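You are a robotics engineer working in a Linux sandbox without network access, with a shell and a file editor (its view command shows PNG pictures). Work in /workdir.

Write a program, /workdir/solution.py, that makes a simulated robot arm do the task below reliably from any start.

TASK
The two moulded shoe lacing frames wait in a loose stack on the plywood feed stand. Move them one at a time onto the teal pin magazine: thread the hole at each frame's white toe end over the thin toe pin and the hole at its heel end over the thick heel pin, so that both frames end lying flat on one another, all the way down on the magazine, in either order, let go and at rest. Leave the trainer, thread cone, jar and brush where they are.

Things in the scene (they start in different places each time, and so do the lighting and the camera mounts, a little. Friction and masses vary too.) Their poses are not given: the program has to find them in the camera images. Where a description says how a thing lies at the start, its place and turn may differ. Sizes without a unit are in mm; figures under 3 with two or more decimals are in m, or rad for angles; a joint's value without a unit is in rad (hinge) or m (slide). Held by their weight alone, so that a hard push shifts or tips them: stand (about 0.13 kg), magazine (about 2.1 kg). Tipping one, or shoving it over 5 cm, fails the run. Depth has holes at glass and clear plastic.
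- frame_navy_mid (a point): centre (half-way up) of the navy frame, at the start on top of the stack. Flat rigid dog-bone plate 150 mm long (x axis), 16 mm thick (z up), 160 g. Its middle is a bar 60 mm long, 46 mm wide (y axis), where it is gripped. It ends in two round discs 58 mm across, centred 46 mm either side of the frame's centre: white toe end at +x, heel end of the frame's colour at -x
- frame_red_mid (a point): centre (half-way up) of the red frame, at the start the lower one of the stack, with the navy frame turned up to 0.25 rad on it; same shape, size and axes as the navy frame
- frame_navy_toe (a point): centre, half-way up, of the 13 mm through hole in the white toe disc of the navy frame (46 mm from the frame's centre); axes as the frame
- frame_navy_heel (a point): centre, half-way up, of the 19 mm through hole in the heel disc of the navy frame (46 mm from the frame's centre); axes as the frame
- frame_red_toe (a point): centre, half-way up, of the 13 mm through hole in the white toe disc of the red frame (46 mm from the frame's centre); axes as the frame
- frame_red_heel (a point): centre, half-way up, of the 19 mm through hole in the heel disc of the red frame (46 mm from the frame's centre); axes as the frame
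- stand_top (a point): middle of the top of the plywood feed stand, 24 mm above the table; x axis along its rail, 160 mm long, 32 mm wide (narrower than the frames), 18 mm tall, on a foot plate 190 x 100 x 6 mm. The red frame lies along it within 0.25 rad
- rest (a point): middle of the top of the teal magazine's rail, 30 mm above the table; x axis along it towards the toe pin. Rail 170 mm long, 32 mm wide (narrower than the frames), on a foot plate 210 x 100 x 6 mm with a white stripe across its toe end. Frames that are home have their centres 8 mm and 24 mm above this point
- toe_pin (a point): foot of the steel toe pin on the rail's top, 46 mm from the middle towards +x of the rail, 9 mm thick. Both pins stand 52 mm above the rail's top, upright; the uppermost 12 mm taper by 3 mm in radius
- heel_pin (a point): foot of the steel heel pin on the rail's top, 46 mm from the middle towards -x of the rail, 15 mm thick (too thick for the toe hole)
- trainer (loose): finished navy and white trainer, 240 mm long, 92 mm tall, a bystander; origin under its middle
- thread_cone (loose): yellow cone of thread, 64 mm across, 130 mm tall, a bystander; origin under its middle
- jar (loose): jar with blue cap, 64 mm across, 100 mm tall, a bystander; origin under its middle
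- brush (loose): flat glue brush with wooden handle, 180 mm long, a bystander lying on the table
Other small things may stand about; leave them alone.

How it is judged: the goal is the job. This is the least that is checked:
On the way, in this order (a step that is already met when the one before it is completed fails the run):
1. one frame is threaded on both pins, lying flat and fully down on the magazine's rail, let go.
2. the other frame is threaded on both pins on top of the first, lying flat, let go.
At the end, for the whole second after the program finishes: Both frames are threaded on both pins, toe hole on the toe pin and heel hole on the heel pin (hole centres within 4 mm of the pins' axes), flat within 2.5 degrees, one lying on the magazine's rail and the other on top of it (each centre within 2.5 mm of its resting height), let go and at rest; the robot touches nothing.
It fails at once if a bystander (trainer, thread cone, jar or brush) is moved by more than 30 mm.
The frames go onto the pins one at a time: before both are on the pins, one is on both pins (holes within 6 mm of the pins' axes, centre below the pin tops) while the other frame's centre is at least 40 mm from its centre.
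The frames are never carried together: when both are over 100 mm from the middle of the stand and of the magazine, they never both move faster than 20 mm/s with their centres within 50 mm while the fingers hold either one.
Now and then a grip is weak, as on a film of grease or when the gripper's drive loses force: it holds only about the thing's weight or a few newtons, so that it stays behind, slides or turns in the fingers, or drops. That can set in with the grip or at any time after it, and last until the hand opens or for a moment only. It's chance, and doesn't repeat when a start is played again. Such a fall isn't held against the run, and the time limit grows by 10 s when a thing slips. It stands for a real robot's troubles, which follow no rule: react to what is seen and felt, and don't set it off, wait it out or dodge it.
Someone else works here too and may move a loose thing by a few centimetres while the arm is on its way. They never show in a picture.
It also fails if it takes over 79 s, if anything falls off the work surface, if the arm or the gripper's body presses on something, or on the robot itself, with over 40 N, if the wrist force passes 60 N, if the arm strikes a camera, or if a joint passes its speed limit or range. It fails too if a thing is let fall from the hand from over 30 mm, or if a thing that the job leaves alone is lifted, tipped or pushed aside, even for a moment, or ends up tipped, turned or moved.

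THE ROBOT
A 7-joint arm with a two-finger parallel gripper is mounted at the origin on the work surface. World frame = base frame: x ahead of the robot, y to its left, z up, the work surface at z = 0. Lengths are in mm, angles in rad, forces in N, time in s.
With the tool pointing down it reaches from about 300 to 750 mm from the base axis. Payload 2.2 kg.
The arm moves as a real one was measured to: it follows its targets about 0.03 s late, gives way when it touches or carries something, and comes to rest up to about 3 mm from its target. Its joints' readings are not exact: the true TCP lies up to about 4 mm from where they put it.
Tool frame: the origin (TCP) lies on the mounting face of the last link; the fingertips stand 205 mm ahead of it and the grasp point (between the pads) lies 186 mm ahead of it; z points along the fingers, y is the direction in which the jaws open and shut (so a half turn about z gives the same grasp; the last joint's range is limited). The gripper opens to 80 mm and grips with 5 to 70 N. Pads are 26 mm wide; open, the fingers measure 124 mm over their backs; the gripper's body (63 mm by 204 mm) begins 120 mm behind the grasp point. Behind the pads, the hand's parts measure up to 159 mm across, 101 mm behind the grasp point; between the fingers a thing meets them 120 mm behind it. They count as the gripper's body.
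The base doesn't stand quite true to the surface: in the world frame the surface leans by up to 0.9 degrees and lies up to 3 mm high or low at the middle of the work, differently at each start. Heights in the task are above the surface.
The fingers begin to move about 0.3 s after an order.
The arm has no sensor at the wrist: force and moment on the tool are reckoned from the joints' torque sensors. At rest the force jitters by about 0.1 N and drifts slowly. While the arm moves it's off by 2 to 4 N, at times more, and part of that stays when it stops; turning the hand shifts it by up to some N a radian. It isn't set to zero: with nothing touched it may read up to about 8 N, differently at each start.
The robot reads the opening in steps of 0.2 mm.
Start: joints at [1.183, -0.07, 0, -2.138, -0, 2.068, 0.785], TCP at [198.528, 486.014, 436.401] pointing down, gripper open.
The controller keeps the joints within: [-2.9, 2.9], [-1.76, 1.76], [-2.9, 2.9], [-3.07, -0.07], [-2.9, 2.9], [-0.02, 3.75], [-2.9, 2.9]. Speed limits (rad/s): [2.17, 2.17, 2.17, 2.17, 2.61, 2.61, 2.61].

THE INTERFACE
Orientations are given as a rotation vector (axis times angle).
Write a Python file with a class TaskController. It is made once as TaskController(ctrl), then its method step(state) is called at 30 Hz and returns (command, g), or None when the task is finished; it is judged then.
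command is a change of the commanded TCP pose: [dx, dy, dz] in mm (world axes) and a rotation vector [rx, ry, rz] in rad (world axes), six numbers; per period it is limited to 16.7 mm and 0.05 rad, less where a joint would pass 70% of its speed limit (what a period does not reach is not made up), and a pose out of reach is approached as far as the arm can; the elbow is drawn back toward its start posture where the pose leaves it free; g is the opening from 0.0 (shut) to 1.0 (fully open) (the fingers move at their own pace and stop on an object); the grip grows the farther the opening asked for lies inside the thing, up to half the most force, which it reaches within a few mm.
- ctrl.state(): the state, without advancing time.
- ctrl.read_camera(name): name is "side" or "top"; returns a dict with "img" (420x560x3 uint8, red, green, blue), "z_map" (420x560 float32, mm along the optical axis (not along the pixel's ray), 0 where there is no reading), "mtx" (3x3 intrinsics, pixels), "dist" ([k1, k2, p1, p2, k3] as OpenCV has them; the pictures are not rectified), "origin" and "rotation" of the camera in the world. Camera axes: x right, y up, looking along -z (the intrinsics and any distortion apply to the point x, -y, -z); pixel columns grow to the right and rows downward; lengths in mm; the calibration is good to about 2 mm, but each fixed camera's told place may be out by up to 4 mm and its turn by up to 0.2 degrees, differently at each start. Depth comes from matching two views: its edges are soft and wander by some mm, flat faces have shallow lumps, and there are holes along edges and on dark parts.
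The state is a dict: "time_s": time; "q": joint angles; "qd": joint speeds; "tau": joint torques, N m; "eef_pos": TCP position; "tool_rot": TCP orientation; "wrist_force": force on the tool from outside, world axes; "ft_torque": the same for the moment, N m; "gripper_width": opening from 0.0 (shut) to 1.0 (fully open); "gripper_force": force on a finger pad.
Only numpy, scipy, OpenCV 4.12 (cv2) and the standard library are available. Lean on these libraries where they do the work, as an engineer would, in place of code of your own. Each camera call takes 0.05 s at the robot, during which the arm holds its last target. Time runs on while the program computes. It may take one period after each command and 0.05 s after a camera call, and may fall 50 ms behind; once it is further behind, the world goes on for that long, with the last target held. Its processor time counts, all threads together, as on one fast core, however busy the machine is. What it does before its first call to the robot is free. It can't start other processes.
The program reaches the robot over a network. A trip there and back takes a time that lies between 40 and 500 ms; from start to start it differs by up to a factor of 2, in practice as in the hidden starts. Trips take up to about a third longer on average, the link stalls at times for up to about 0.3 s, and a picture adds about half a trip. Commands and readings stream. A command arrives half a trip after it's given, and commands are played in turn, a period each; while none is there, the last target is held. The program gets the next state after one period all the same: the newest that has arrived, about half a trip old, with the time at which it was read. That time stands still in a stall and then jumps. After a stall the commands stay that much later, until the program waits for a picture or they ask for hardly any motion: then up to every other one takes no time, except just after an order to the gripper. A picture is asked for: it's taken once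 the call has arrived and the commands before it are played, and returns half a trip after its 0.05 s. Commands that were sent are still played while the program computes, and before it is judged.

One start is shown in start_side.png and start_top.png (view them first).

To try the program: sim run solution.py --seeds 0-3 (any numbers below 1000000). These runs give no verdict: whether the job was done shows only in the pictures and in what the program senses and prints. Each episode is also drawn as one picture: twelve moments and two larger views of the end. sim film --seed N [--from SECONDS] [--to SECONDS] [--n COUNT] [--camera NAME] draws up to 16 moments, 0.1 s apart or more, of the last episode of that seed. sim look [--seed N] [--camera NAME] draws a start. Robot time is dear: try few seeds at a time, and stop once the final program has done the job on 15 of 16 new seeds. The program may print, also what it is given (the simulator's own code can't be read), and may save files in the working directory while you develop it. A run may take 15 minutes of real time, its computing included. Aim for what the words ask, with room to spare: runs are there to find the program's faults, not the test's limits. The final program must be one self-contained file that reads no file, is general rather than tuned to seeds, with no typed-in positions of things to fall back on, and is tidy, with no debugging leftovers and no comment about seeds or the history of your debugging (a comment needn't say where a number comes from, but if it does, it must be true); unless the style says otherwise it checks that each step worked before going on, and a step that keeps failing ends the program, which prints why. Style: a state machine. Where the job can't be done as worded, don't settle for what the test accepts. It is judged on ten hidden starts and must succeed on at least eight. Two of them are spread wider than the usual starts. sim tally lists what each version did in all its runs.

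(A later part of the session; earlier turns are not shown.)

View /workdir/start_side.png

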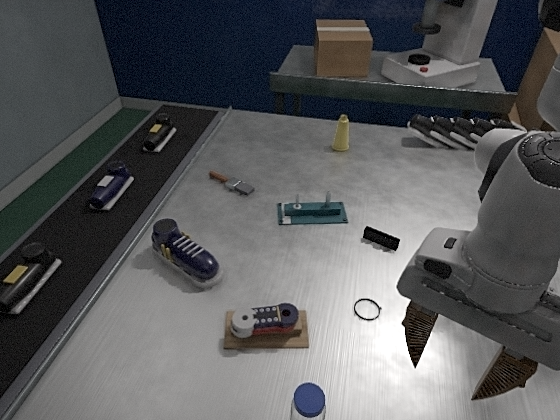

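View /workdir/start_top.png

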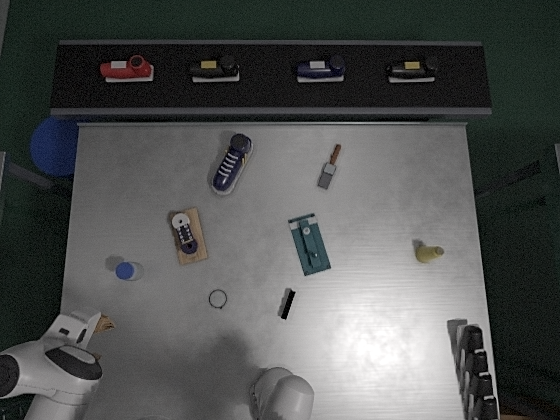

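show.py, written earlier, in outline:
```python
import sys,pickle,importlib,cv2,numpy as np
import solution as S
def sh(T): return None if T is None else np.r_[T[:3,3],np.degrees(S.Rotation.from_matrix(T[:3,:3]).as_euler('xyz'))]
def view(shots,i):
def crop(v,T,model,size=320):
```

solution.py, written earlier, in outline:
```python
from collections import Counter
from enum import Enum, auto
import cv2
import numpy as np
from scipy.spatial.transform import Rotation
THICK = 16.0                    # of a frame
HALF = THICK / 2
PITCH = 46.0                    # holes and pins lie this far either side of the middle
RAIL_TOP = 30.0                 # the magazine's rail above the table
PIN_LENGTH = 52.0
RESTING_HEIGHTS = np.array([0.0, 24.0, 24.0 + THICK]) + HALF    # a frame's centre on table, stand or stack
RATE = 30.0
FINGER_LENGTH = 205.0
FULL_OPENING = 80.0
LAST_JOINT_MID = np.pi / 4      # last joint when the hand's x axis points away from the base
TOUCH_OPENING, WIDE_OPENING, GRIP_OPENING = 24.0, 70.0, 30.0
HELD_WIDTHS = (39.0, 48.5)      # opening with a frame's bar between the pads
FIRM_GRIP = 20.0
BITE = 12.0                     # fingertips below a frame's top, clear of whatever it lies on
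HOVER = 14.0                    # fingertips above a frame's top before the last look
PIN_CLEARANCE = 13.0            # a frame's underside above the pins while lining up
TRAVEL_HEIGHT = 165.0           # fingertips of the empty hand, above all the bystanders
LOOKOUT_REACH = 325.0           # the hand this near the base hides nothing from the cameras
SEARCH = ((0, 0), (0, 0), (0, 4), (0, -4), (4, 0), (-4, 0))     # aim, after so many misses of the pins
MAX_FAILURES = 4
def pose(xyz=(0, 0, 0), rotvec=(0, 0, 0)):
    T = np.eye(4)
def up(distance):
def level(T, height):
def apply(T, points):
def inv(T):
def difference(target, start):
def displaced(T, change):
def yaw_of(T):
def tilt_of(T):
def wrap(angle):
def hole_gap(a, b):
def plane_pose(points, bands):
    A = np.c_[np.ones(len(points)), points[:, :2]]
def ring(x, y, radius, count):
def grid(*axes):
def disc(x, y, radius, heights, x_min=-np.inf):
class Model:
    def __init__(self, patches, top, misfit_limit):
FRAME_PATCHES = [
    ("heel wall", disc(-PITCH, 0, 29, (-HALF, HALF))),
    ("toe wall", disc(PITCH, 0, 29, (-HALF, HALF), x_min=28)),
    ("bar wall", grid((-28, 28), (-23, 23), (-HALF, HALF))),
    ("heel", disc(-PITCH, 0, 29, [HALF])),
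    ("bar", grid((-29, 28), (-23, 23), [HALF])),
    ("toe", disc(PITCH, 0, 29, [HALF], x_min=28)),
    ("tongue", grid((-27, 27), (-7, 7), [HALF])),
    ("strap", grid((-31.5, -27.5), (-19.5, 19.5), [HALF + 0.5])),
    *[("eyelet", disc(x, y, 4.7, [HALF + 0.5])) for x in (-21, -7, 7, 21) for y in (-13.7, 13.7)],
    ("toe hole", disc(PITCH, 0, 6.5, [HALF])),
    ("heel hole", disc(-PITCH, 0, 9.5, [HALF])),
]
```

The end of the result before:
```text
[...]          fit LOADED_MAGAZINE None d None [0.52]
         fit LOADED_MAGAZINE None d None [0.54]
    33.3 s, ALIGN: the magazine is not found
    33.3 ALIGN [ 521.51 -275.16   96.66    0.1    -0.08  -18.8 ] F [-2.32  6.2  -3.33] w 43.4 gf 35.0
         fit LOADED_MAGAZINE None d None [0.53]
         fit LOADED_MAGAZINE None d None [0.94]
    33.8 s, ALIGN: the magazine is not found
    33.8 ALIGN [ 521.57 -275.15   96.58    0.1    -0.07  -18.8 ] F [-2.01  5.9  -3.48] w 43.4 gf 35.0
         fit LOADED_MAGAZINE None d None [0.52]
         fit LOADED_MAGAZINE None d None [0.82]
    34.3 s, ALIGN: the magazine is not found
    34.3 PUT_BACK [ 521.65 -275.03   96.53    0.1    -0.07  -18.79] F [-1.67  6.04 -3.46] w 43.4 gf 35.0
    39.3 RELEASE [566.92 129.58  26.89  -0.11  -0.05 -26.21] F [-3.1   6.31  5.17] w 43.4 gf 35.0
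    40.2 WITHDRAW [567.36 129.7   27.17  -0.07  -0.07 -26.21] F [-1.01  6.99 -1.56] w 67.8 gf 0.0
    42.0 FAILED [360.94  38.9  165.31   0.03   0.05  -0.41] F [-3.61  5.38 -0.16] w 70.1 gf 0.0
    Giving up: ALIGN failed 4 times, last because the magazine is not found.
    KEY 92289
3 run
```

```bash
cd /workdir; cat > t7.py <<'E'
from show import *
ims=[]
for key,ts in (('62936',(13.6,23.4,45)),('92289',(13,32.4)),('37815',(14.4,33.9,53.4))):
    log,shots,fits=pickle.load(open(f'data/run_{key}.pkl','rb'))
    for t in ts:
        i=int(np.argmin([abs(s[4]-t)+(s[1]=='top') for s in shots])); sv=shots[i][0]=='SURVEY'
        V=[view(shots,j) for j in ([i,i+1] if sv else [i])]
        M=[f[4] for f in fits if 'MAG' in f[0] and f[4] is not None][-1]
        p=S.Plan(V,140 if sv else 82); print(key,t,sh(p.magazine()),sh(M))
        ims.append(crop(V[-1],M@S.up(0),S.EMPTY_MAGAZINE))
        ci,cj=p.cells(M[:2,3]); im=np.dstack([p.teal,p.white&(p.height>8),p.heel]).astype(np.uint8)*200; im[np.isnan(p.height)]=60
        ims.append(cv2.resize(im[ci-40:ci+40,cj-40:cj+40][::-1,::-1],(320,320),interpolation=0))
        v=V[-1]; uv=v.camera.project(S.apply(M,S.grid((-60,-30,0,30),(35,),(-24,)))).astype(int); print(v.img[uv[:,1],uv[:,0]].tolist())
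        F=[f for f in fits if 'HELD' in f[0] and f[1]==[i]]
        ims.append(crop(V[0],F[0][2] if F[0][4] is None else F[0][4],S.FRAME) if F else ims[-1]*0)
sheet(ims)
E
python3 t7.py
```

View /workdir/a.png

```text
62936 13.6 [ 642.43 -117.25   30.      0.      0.    101.92] [ 637.56 -190.08   30.      0.      0.    -25.47]
[[70.0, 111.0, 118.0], [72.0, 115.0, 122.0], [65.0, 106.0, 113.0], [70.0, 112.0, 120.0]]
62936 23.4 [ 602.4  -172.31   30.      0.      0.    153.36] [ 637.56 -190.08   30.      0.      0.    -25.47]
[[49.0, 75.0, 82.0], [48.0, 70.0, 79.0], [48.0, 73.0, 80.0], [41.0, 64.0, 72.0]]
62936 45 [ 604.28 -171.84   30.      0.      0.    155.02] [ 637.56 -190.08   30.      0.      0.    -25.47]
[[45.0, 70.0, 77.0], [56.0, 71.0, 78.0], [47.0, 71.0, 78.0], [44.0, 66.0, 73.0]]
92289 13 [ 486.21 -265.19   30.      0.      0.    162.15] [ 522.18 -276.03   30.      0.      0.    -18.79]
[[58.0, 84.0, 90.0], [61.0, 88.0, 93.0], [46.0, 68.0, 73.0], [36.0, 56.0, 61.0]]
92289 32.4 [ 487.58 -263.17   30.      0.      0.    161.57] [ 522.18 -276.03   30.      0.      0.    -18.79]
[[55.0, 79.0, 84.0], [45.0, 65.0, 70.0], [42.0, 60.0, 65.0], [35.0, 52.0, 57.0]]
37815 14.4 [500.55 115.52  30.     0.     0.   -21.  ] [501.27 118.48  30.     0.     0.   -19.66]
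[[86.0, 127.0, 135.0], [89.0, 130.0, 139.0], [85.0, 126.0, 135.0], [86.0, 127.0, 136.0]]
37815 33.9 [498.47 114.87  30.     0.     0.   -19.66] [501.27 118.48  30.     0.     0.   -19.66]
[[86.0, 126.0, 135.0], [86.0, 126.0, 136.0], [81.0, 121.0, 131.0], [87.0, 127.0, 135.0]]
37815 53.4 [499.6  120.72  30.     0.     0.   -19.03] [501.27 118.48  30.     0.     0.   -19.66]
[[86.0, 127.0, 135.0], [88.0, 128.0, 137.0], [88.0, 128.0, 137.0], [92.0, 133.0, 141.0]]
```

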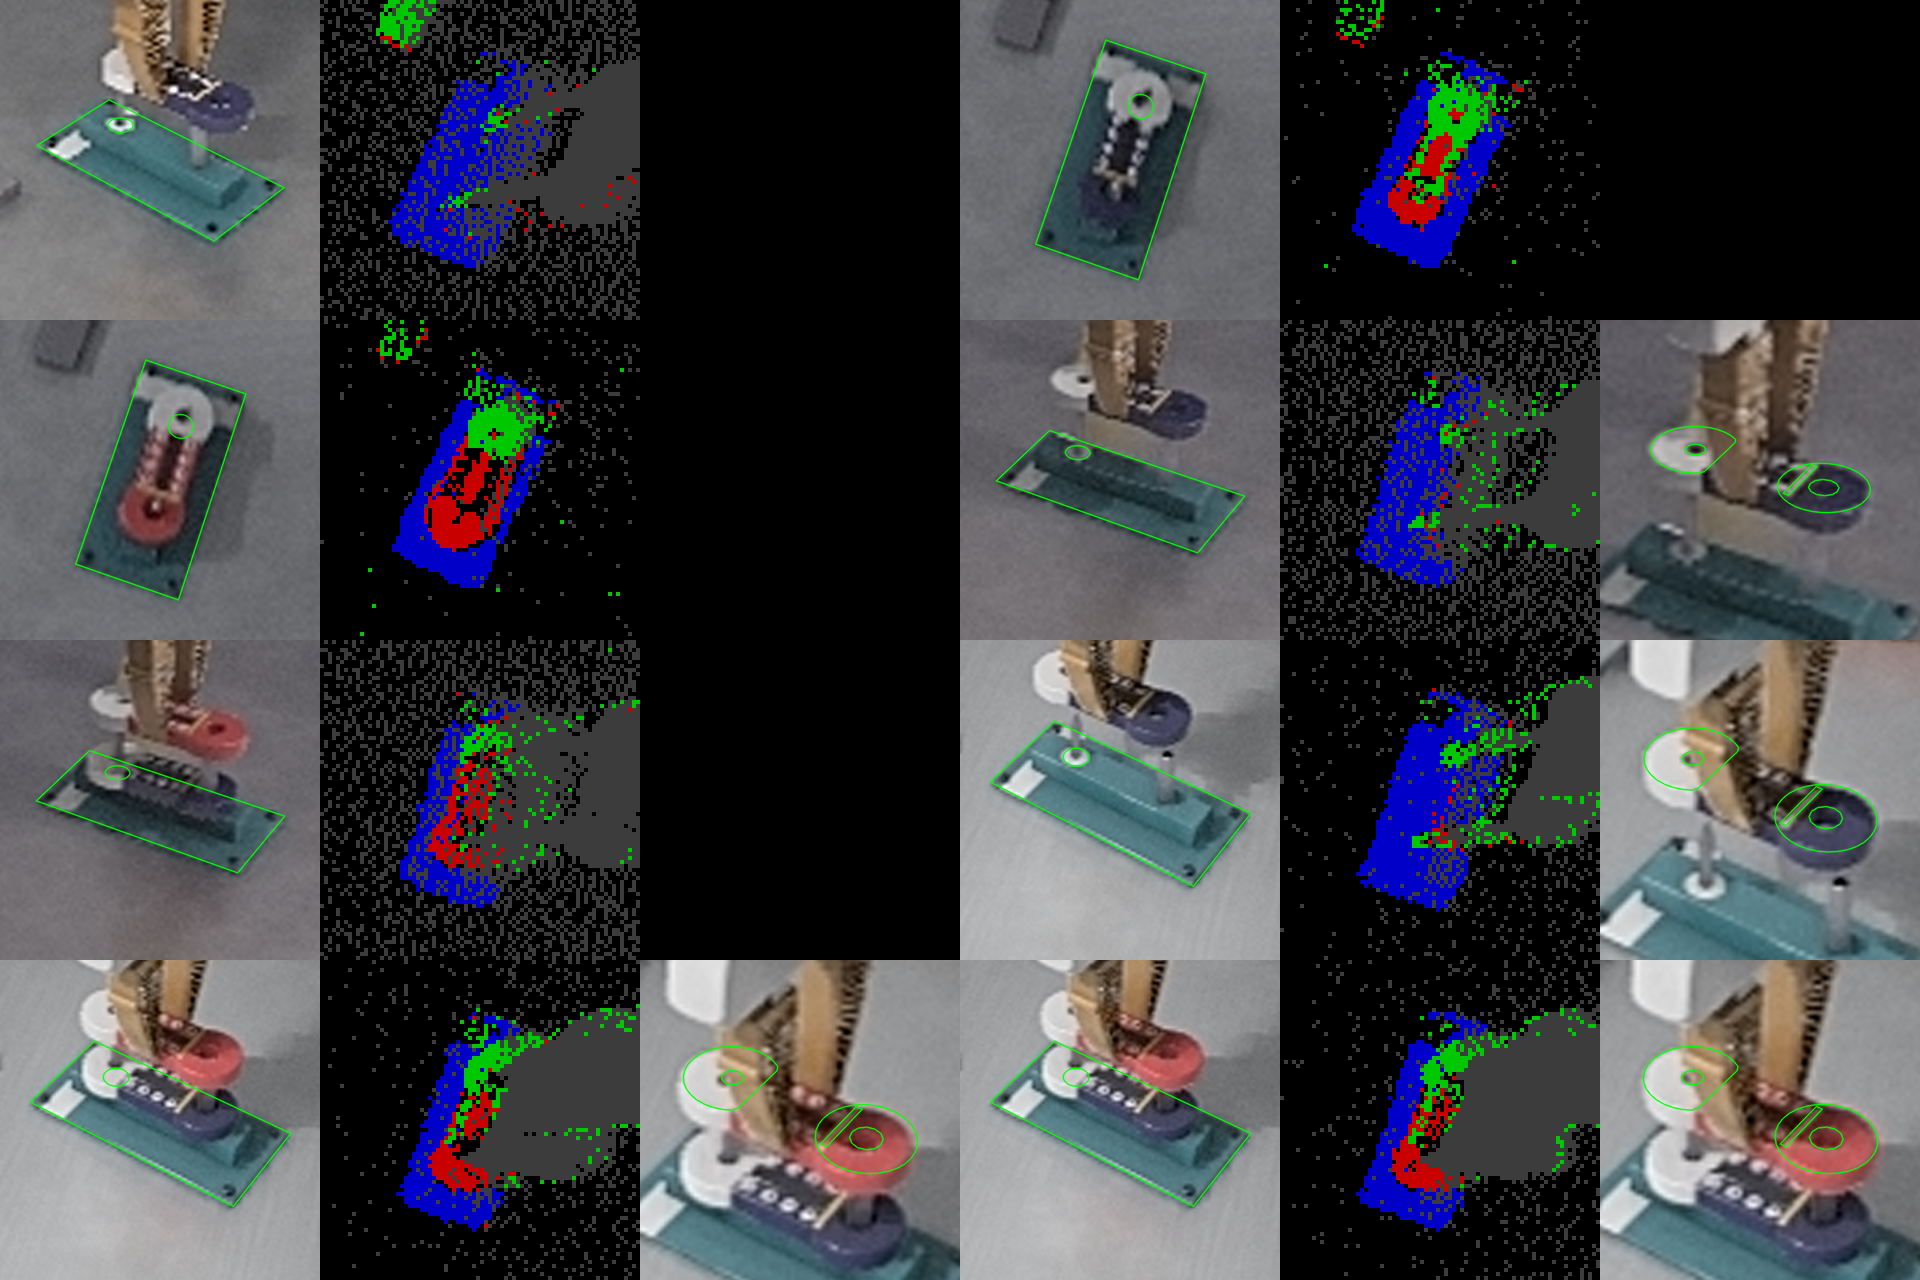

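```bash
cd /workdir; cat > t8.py <<'E'
import os; os.environ['OMP_NUM_THREADS']='1'; os.environ['OPENBLAS_NUM_THREADS']='1'
from show import *
from solution import disc,grid,PITCH,Model
import glob
from multiprocessing import Pool
D=[]
for f in sorted(glob.glob('data/run_*.pkl')):
    log,shots,fits=pickle.load(open(f,'rb')); last=-9
    for i in range(len(shots)-1):
        if shots[i][0]=='SURVEY' and shots[i][1]=='side' and shots[i][4]>last+8:
            V=[view(shots,i),view(shots,i+1)]
            M=[x[4] for x in fits if 'MAG' in x[0] and x[1]==[i,i+1] and x[4] is not None]
            if not M: continue
            last=shots[i][4]
            Fs=[T for T in (S.locate_frame(V,r) for r in S.Plan(V).frames()) if T is not None]
            Fs=[S.level(T,min((32,48,38,54),key=lambda z:abs(z-T[2,3]))) for T in Fs]
            D.append((f,V,M[0],Fs,any(T[2,3] in(38,54) for T in Fs)))
def fr(p):
    H=8
    return Model([
    ("heel wall", disc(-PITCH, 0, p['R'], (-H+p['b'], H-p['f']))),
    ("toe wall", disc(PITCH, 0, p['R'], (-H+p['b'], H-p['f']), x_min=p['xm'])),
    ("bar wall", grid((-28, p['xm']), (-p['w'], p['w']), (-H+p['b'], H-p['f']))),
    ("heel", disc(-PITCH, 0, p['r'], [H])),
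    ("bar", grid((-29, p['xm']), (-p['wt'], p['wt']), [H])),
    ("toe", disc(PITCH, 0, p['r'], [H], x_min=p['xm'])),
    ("tongue", grid((-27, p['tl']), (-p['tw'], p['tw']), [H+p['th']])),
    ("strap", grid((p['sx']-2, p['sx']+2), (-p['sw'], p['sw']), [H + p['sh']])),
    *[("eyelet", disc(x, y, p['er'], [H + p['eh']])) for x in (-21, -7, 7, 21) for y in (-p['ey'], p['ey'])],
    ("toe hole", disc(PITCH, 0, p['h1'], [H-p['hd']])),
    ("heel hole", disc(-PITCH, 0, p['h2'], [H-p['hd']]))],8,2)
def mg(p,load):
    return Model([
    ("plate wall", grid((-p['L'], p['L']), (-p['W'], p['W']), (-30+p['b'], -24))),
    ("plate", grid((-p['l'], p['l']), (-p['w'], p['w']), [-24])),
    ("stripe", grid((p['s0'], p['s1']), (-p['sw'], p['sw']), [-24+p['sh']])),
    *[("screw", disc(x, y, p['r'], (-24, -24+p['h']))) for x in (-p['x'], p['x']) for y in (-p['y'], p['y'])],
    ("rail wall", grid((-85, 85), (-p['rw'], p['rw']), (-24, 0))),
    ("rail", grid((-85, 85), (-p['rt'], p['rt']), [0])),
    ("washer", disc(PITCH, 0, p['wr'], [p['wh']])),
    ("skip", disc(PITCH, 0, 4.5, (0, 52))),
    ("skip", disc(-PITCH, 0, 7.5, (0, 52)))]+[S.LOAD_PATCH]*load,0,2)
def quick(m,v,T,n=3):
    w=S.Window(v,m,T); U=np.diag([1,1,1,.04,.02,.02])[[0,1,5]]; mv=[S.pose(u[:3],u[3:]) for u in U]
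    for b in (0,)*n:
        J,r=w.compare(T,mv,b); c=1.3*np.linalg.solve(J.T@J+.01*np.eye(3),J.T@r)@U; T=T@S.pose(c[:3],c[3:])
    return w.misfit,T
pf=dict(R=29,b=0,f=0,xm=28,w=23,r=29,wt=23,tl=27,tw=7,th=0,sx=-29.5,sw=19.5,sh=.5,er=4.7,eh=.5,ey=13.7,h1=6.5,h2=9.5,hd=0)
pm=dict(L=105,W=50,b=0,l=105,w=50,s0=68.5,s1=92,sw=50,sh=0,r=5,h=3.5,x=95.5,y=40,rw=16,rt=16,wr=11.5,wh=0)
IF=[(v,S.fit(fr(pf),[v],T)) for _,V,M,Fs,l in D for T in Fs for v in V]
IM=[(v,S.fit(mg(pm,l),[v],M),l) for _,V,M,Fs,l in D for v in V]
def cf(p): m=fr(p); return np.mean([quick(m,v,T)[0] for v,T in IF])
def cm(p): m=[mg(p,0),mg(p,1)]; return np.mean([quick(m[l],v,T)[0] for v,T,l in IM])
def bias(pf,pm):
    out=[]
    for f,V,M,Fs,l in D:
        ms=[S.fit(mg(pm,l),[v],M) for v in V]
        for T in Fs:
            fs=[S.fit(fr(pf),[v],T) for v in V]
            rel=[(a-b)[:2,3] for a,b in zip(fs,ms)]
            out.append([*(rel[0]-rel[1]),np.degrees(S.yaw_of(fs[0])-S.yaw_of(fs[1])),np.degrees(S.yaw_of(ms[0])-S.yaw_of(ms[1])),T[2,3],T[1,3],*(rel[1] if T[2,3] in(38,54) else (0,0))])
    out=np.array(out); k=np.isin(out[:,4],(38,54)); print(out[k]); print('seated',out[k,:4].mean(0),out[k,:4].std(0),'stand',out[~k,:4].mean(0),out[~k,:4].std(0))
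if __name__=='__main__':
    bias(pf,pm)
    with Pool(4) as P:
        for p,c in ((pf,cf),(pm,cm)):
            print(c(p))
            for it in range(4):
                ks=list(p); r=np.array(P.map(c,[dict(p,**{k:p[k]+d}) for k in ks for d in(-1,1)])).reshape(-1,2); c0=c(p)
                for k,(a,b) in zip(ks,r):
                    cur=max(a+b-2*c0,1e-3); p[k]=round(float(p[k]+.7*np.clip((a-b)/2/cur,-1,1)),2)
            print(c(p),p)
    bias(pf,pm)
E
time python3 t8.py
```

```text
[[   0.31   -1.91   -0.78   -0.43   38.    119.23    1.03    1.64]
 [   0.25   -1.97   -0.65   -0.39   38.    119.07    1.09    1.65]
 [   0.29   -1.67   -0.02   -0.43   54.    118.73    1.      0.64]
 [  -0.16   -2.19   -1.89   -0.84   38.   -187.23    1.59    3.26]
 [  -1.44   -3.06    0.95   -1.25   54.   -187.96    1.53    2.89]
 [   0.8    -1.03   -1.28   -0.03   38.   -130.47   -0.08    1.04]
 [   0.47   -0.9     0.01   -0.04   54.   -130.44    0.41    0.72]
 [   0.88   -1.16   -0.77   -0.1    38.    144.52   -1.08    2.24]
 [   0.92   -1.24    0.52    0.     54.    144.47   -0.46    2.48]
 [  -1.44   -8.44   -1.04   -2.82   38.   -276.36    0.13   -0.15]]
seated [ 0.09 -2.36 -0.5  -0.63] [0.83 2.12 0.82 0.82] stand [-0.83 -2.33 -0.29 -0.56] [1.21 2.03 0.58 0.77]
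0.15510269001095778
0.13435499842670026 {'R': 28.01, 'b': 1.13, 'f': 0.72, 'xm': 27.14, 'w': 22.83, 'r': 27.84, 'wt': 22.2, 'tl': 27.53, 'tw': 5.28, 'th': 0.85, 'sx': -29.53, 'sw': 19.7, 'sh': 0.39, 'er': 5.09, 'eh': 0.68, 'ey': 13.63, 'h1': 5.79, 'h2': 9.29, 'hd': 0.09}
0.21030936668701364
0.19226936097304603 {'L': 104.22, 'W': 49.76, 'b': -0.28, 'l': 104.1, 'w': 48.05, 's0': 67.87, 's1': 92.09, 'sw': 49.59, 'sh': 0.4, 'r': 4.07, 'h': 5.03, 'x': 95.38, 'y': 39.6, 'rw': 14.3, 'rt': 15.96, 'wr': 11.67, 'wh': 0.86}
[[  -0.13   -2.09    0.64   -0.1    38.    119.23    1.31    1.5 ]
 [  -0.22   -1.84    0.53   -0.08   38.    119.07    1.3     1.39]
 [   0.08   -1.97   -0.35   -0.18   54.    118.73    1.12    0.52]
 [   0.1    -2.79   -1.08   -0.87   38.   -187.23    1.46    3.14]
 [  -0.86   -2.87    0.3    -1.24   54.   -187.96    1.16    2.46]
 [   0.69   -1.29   -0.2    -0.11   38.   -130.47    0.34    1.16]
 [   0.76   -1.05   -0.38   -0.11   54.   -130.44    0.57    0.66]
 [   0.5    -1.23   -0.     -0.03   38.    144.52   -0.69    2.26]
 [   0.63   -1.13    0.27   -0.03   54.    144.47   -0.11    2.18]
 [  -1.62   -9.76   -0.16   -2.92   38.   -276.36    0.07    0.39]]
seated [-0.01 -2.6  -0.04 -0.57] [0.72 2.46 0.48 0.88] stand [-0.79 -2.75 -0.17 -0.5 ] [1.32 2.23 0.82 0.81]

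real	1m12.845s
user	3m4.279s
sys	0m0.425s
```

```bash
cd /workdir; cat > t9.py <<'E'
from t8 import *
ims=[]
for f,V,M,Fs,l in [D[i] for i in range(len(D))]:
    if not any(k in f for k in ('92289','62936','37815')): continue
    for v in V[:1]:
        m=mg(pm,l); T=S.fit(m,[v],M); print(f,l,sh(S.inv(M)@T))
        im=crop(v,T,m,640); im=np.clip((im.astype(float)-20)*1.6,0,255).astype(np.uint8); ims.append(im[130:510])
sheet(ims,n=3)
E
python3 t9.py
```

View /workdir/a.png

```text
data/run_37815.pkl False [-0.01  0.04  0.    0.    0.   -0.17]
data/run_37815.pkl True [-0.31 -0.07  0.    0.    0.   -0.22]
data/run_37815.pkl True [-0.34 -0.01  0.    0.    0.   -0.15]
data/run_37815.pkl True [-0.39  0.1   0.    0.    0.   -0.18]
data/run_62936.pkl False [-0.11  0.15  0.    0.    0.   -0.42]
data/run_62936.pkl True [-0.13  0.4   0.    0.    0.   -0.38]
data/run_62936.pkl True [-0.14  0.9   0.    0.    0.   -0.83]
data/run_92289.pkl False [ 0.03 -0.17  0.    0.    0.    0.16]
data/run_92289.pkl True [-1.12  8.19  0.    0.    0.   -2.74]
```

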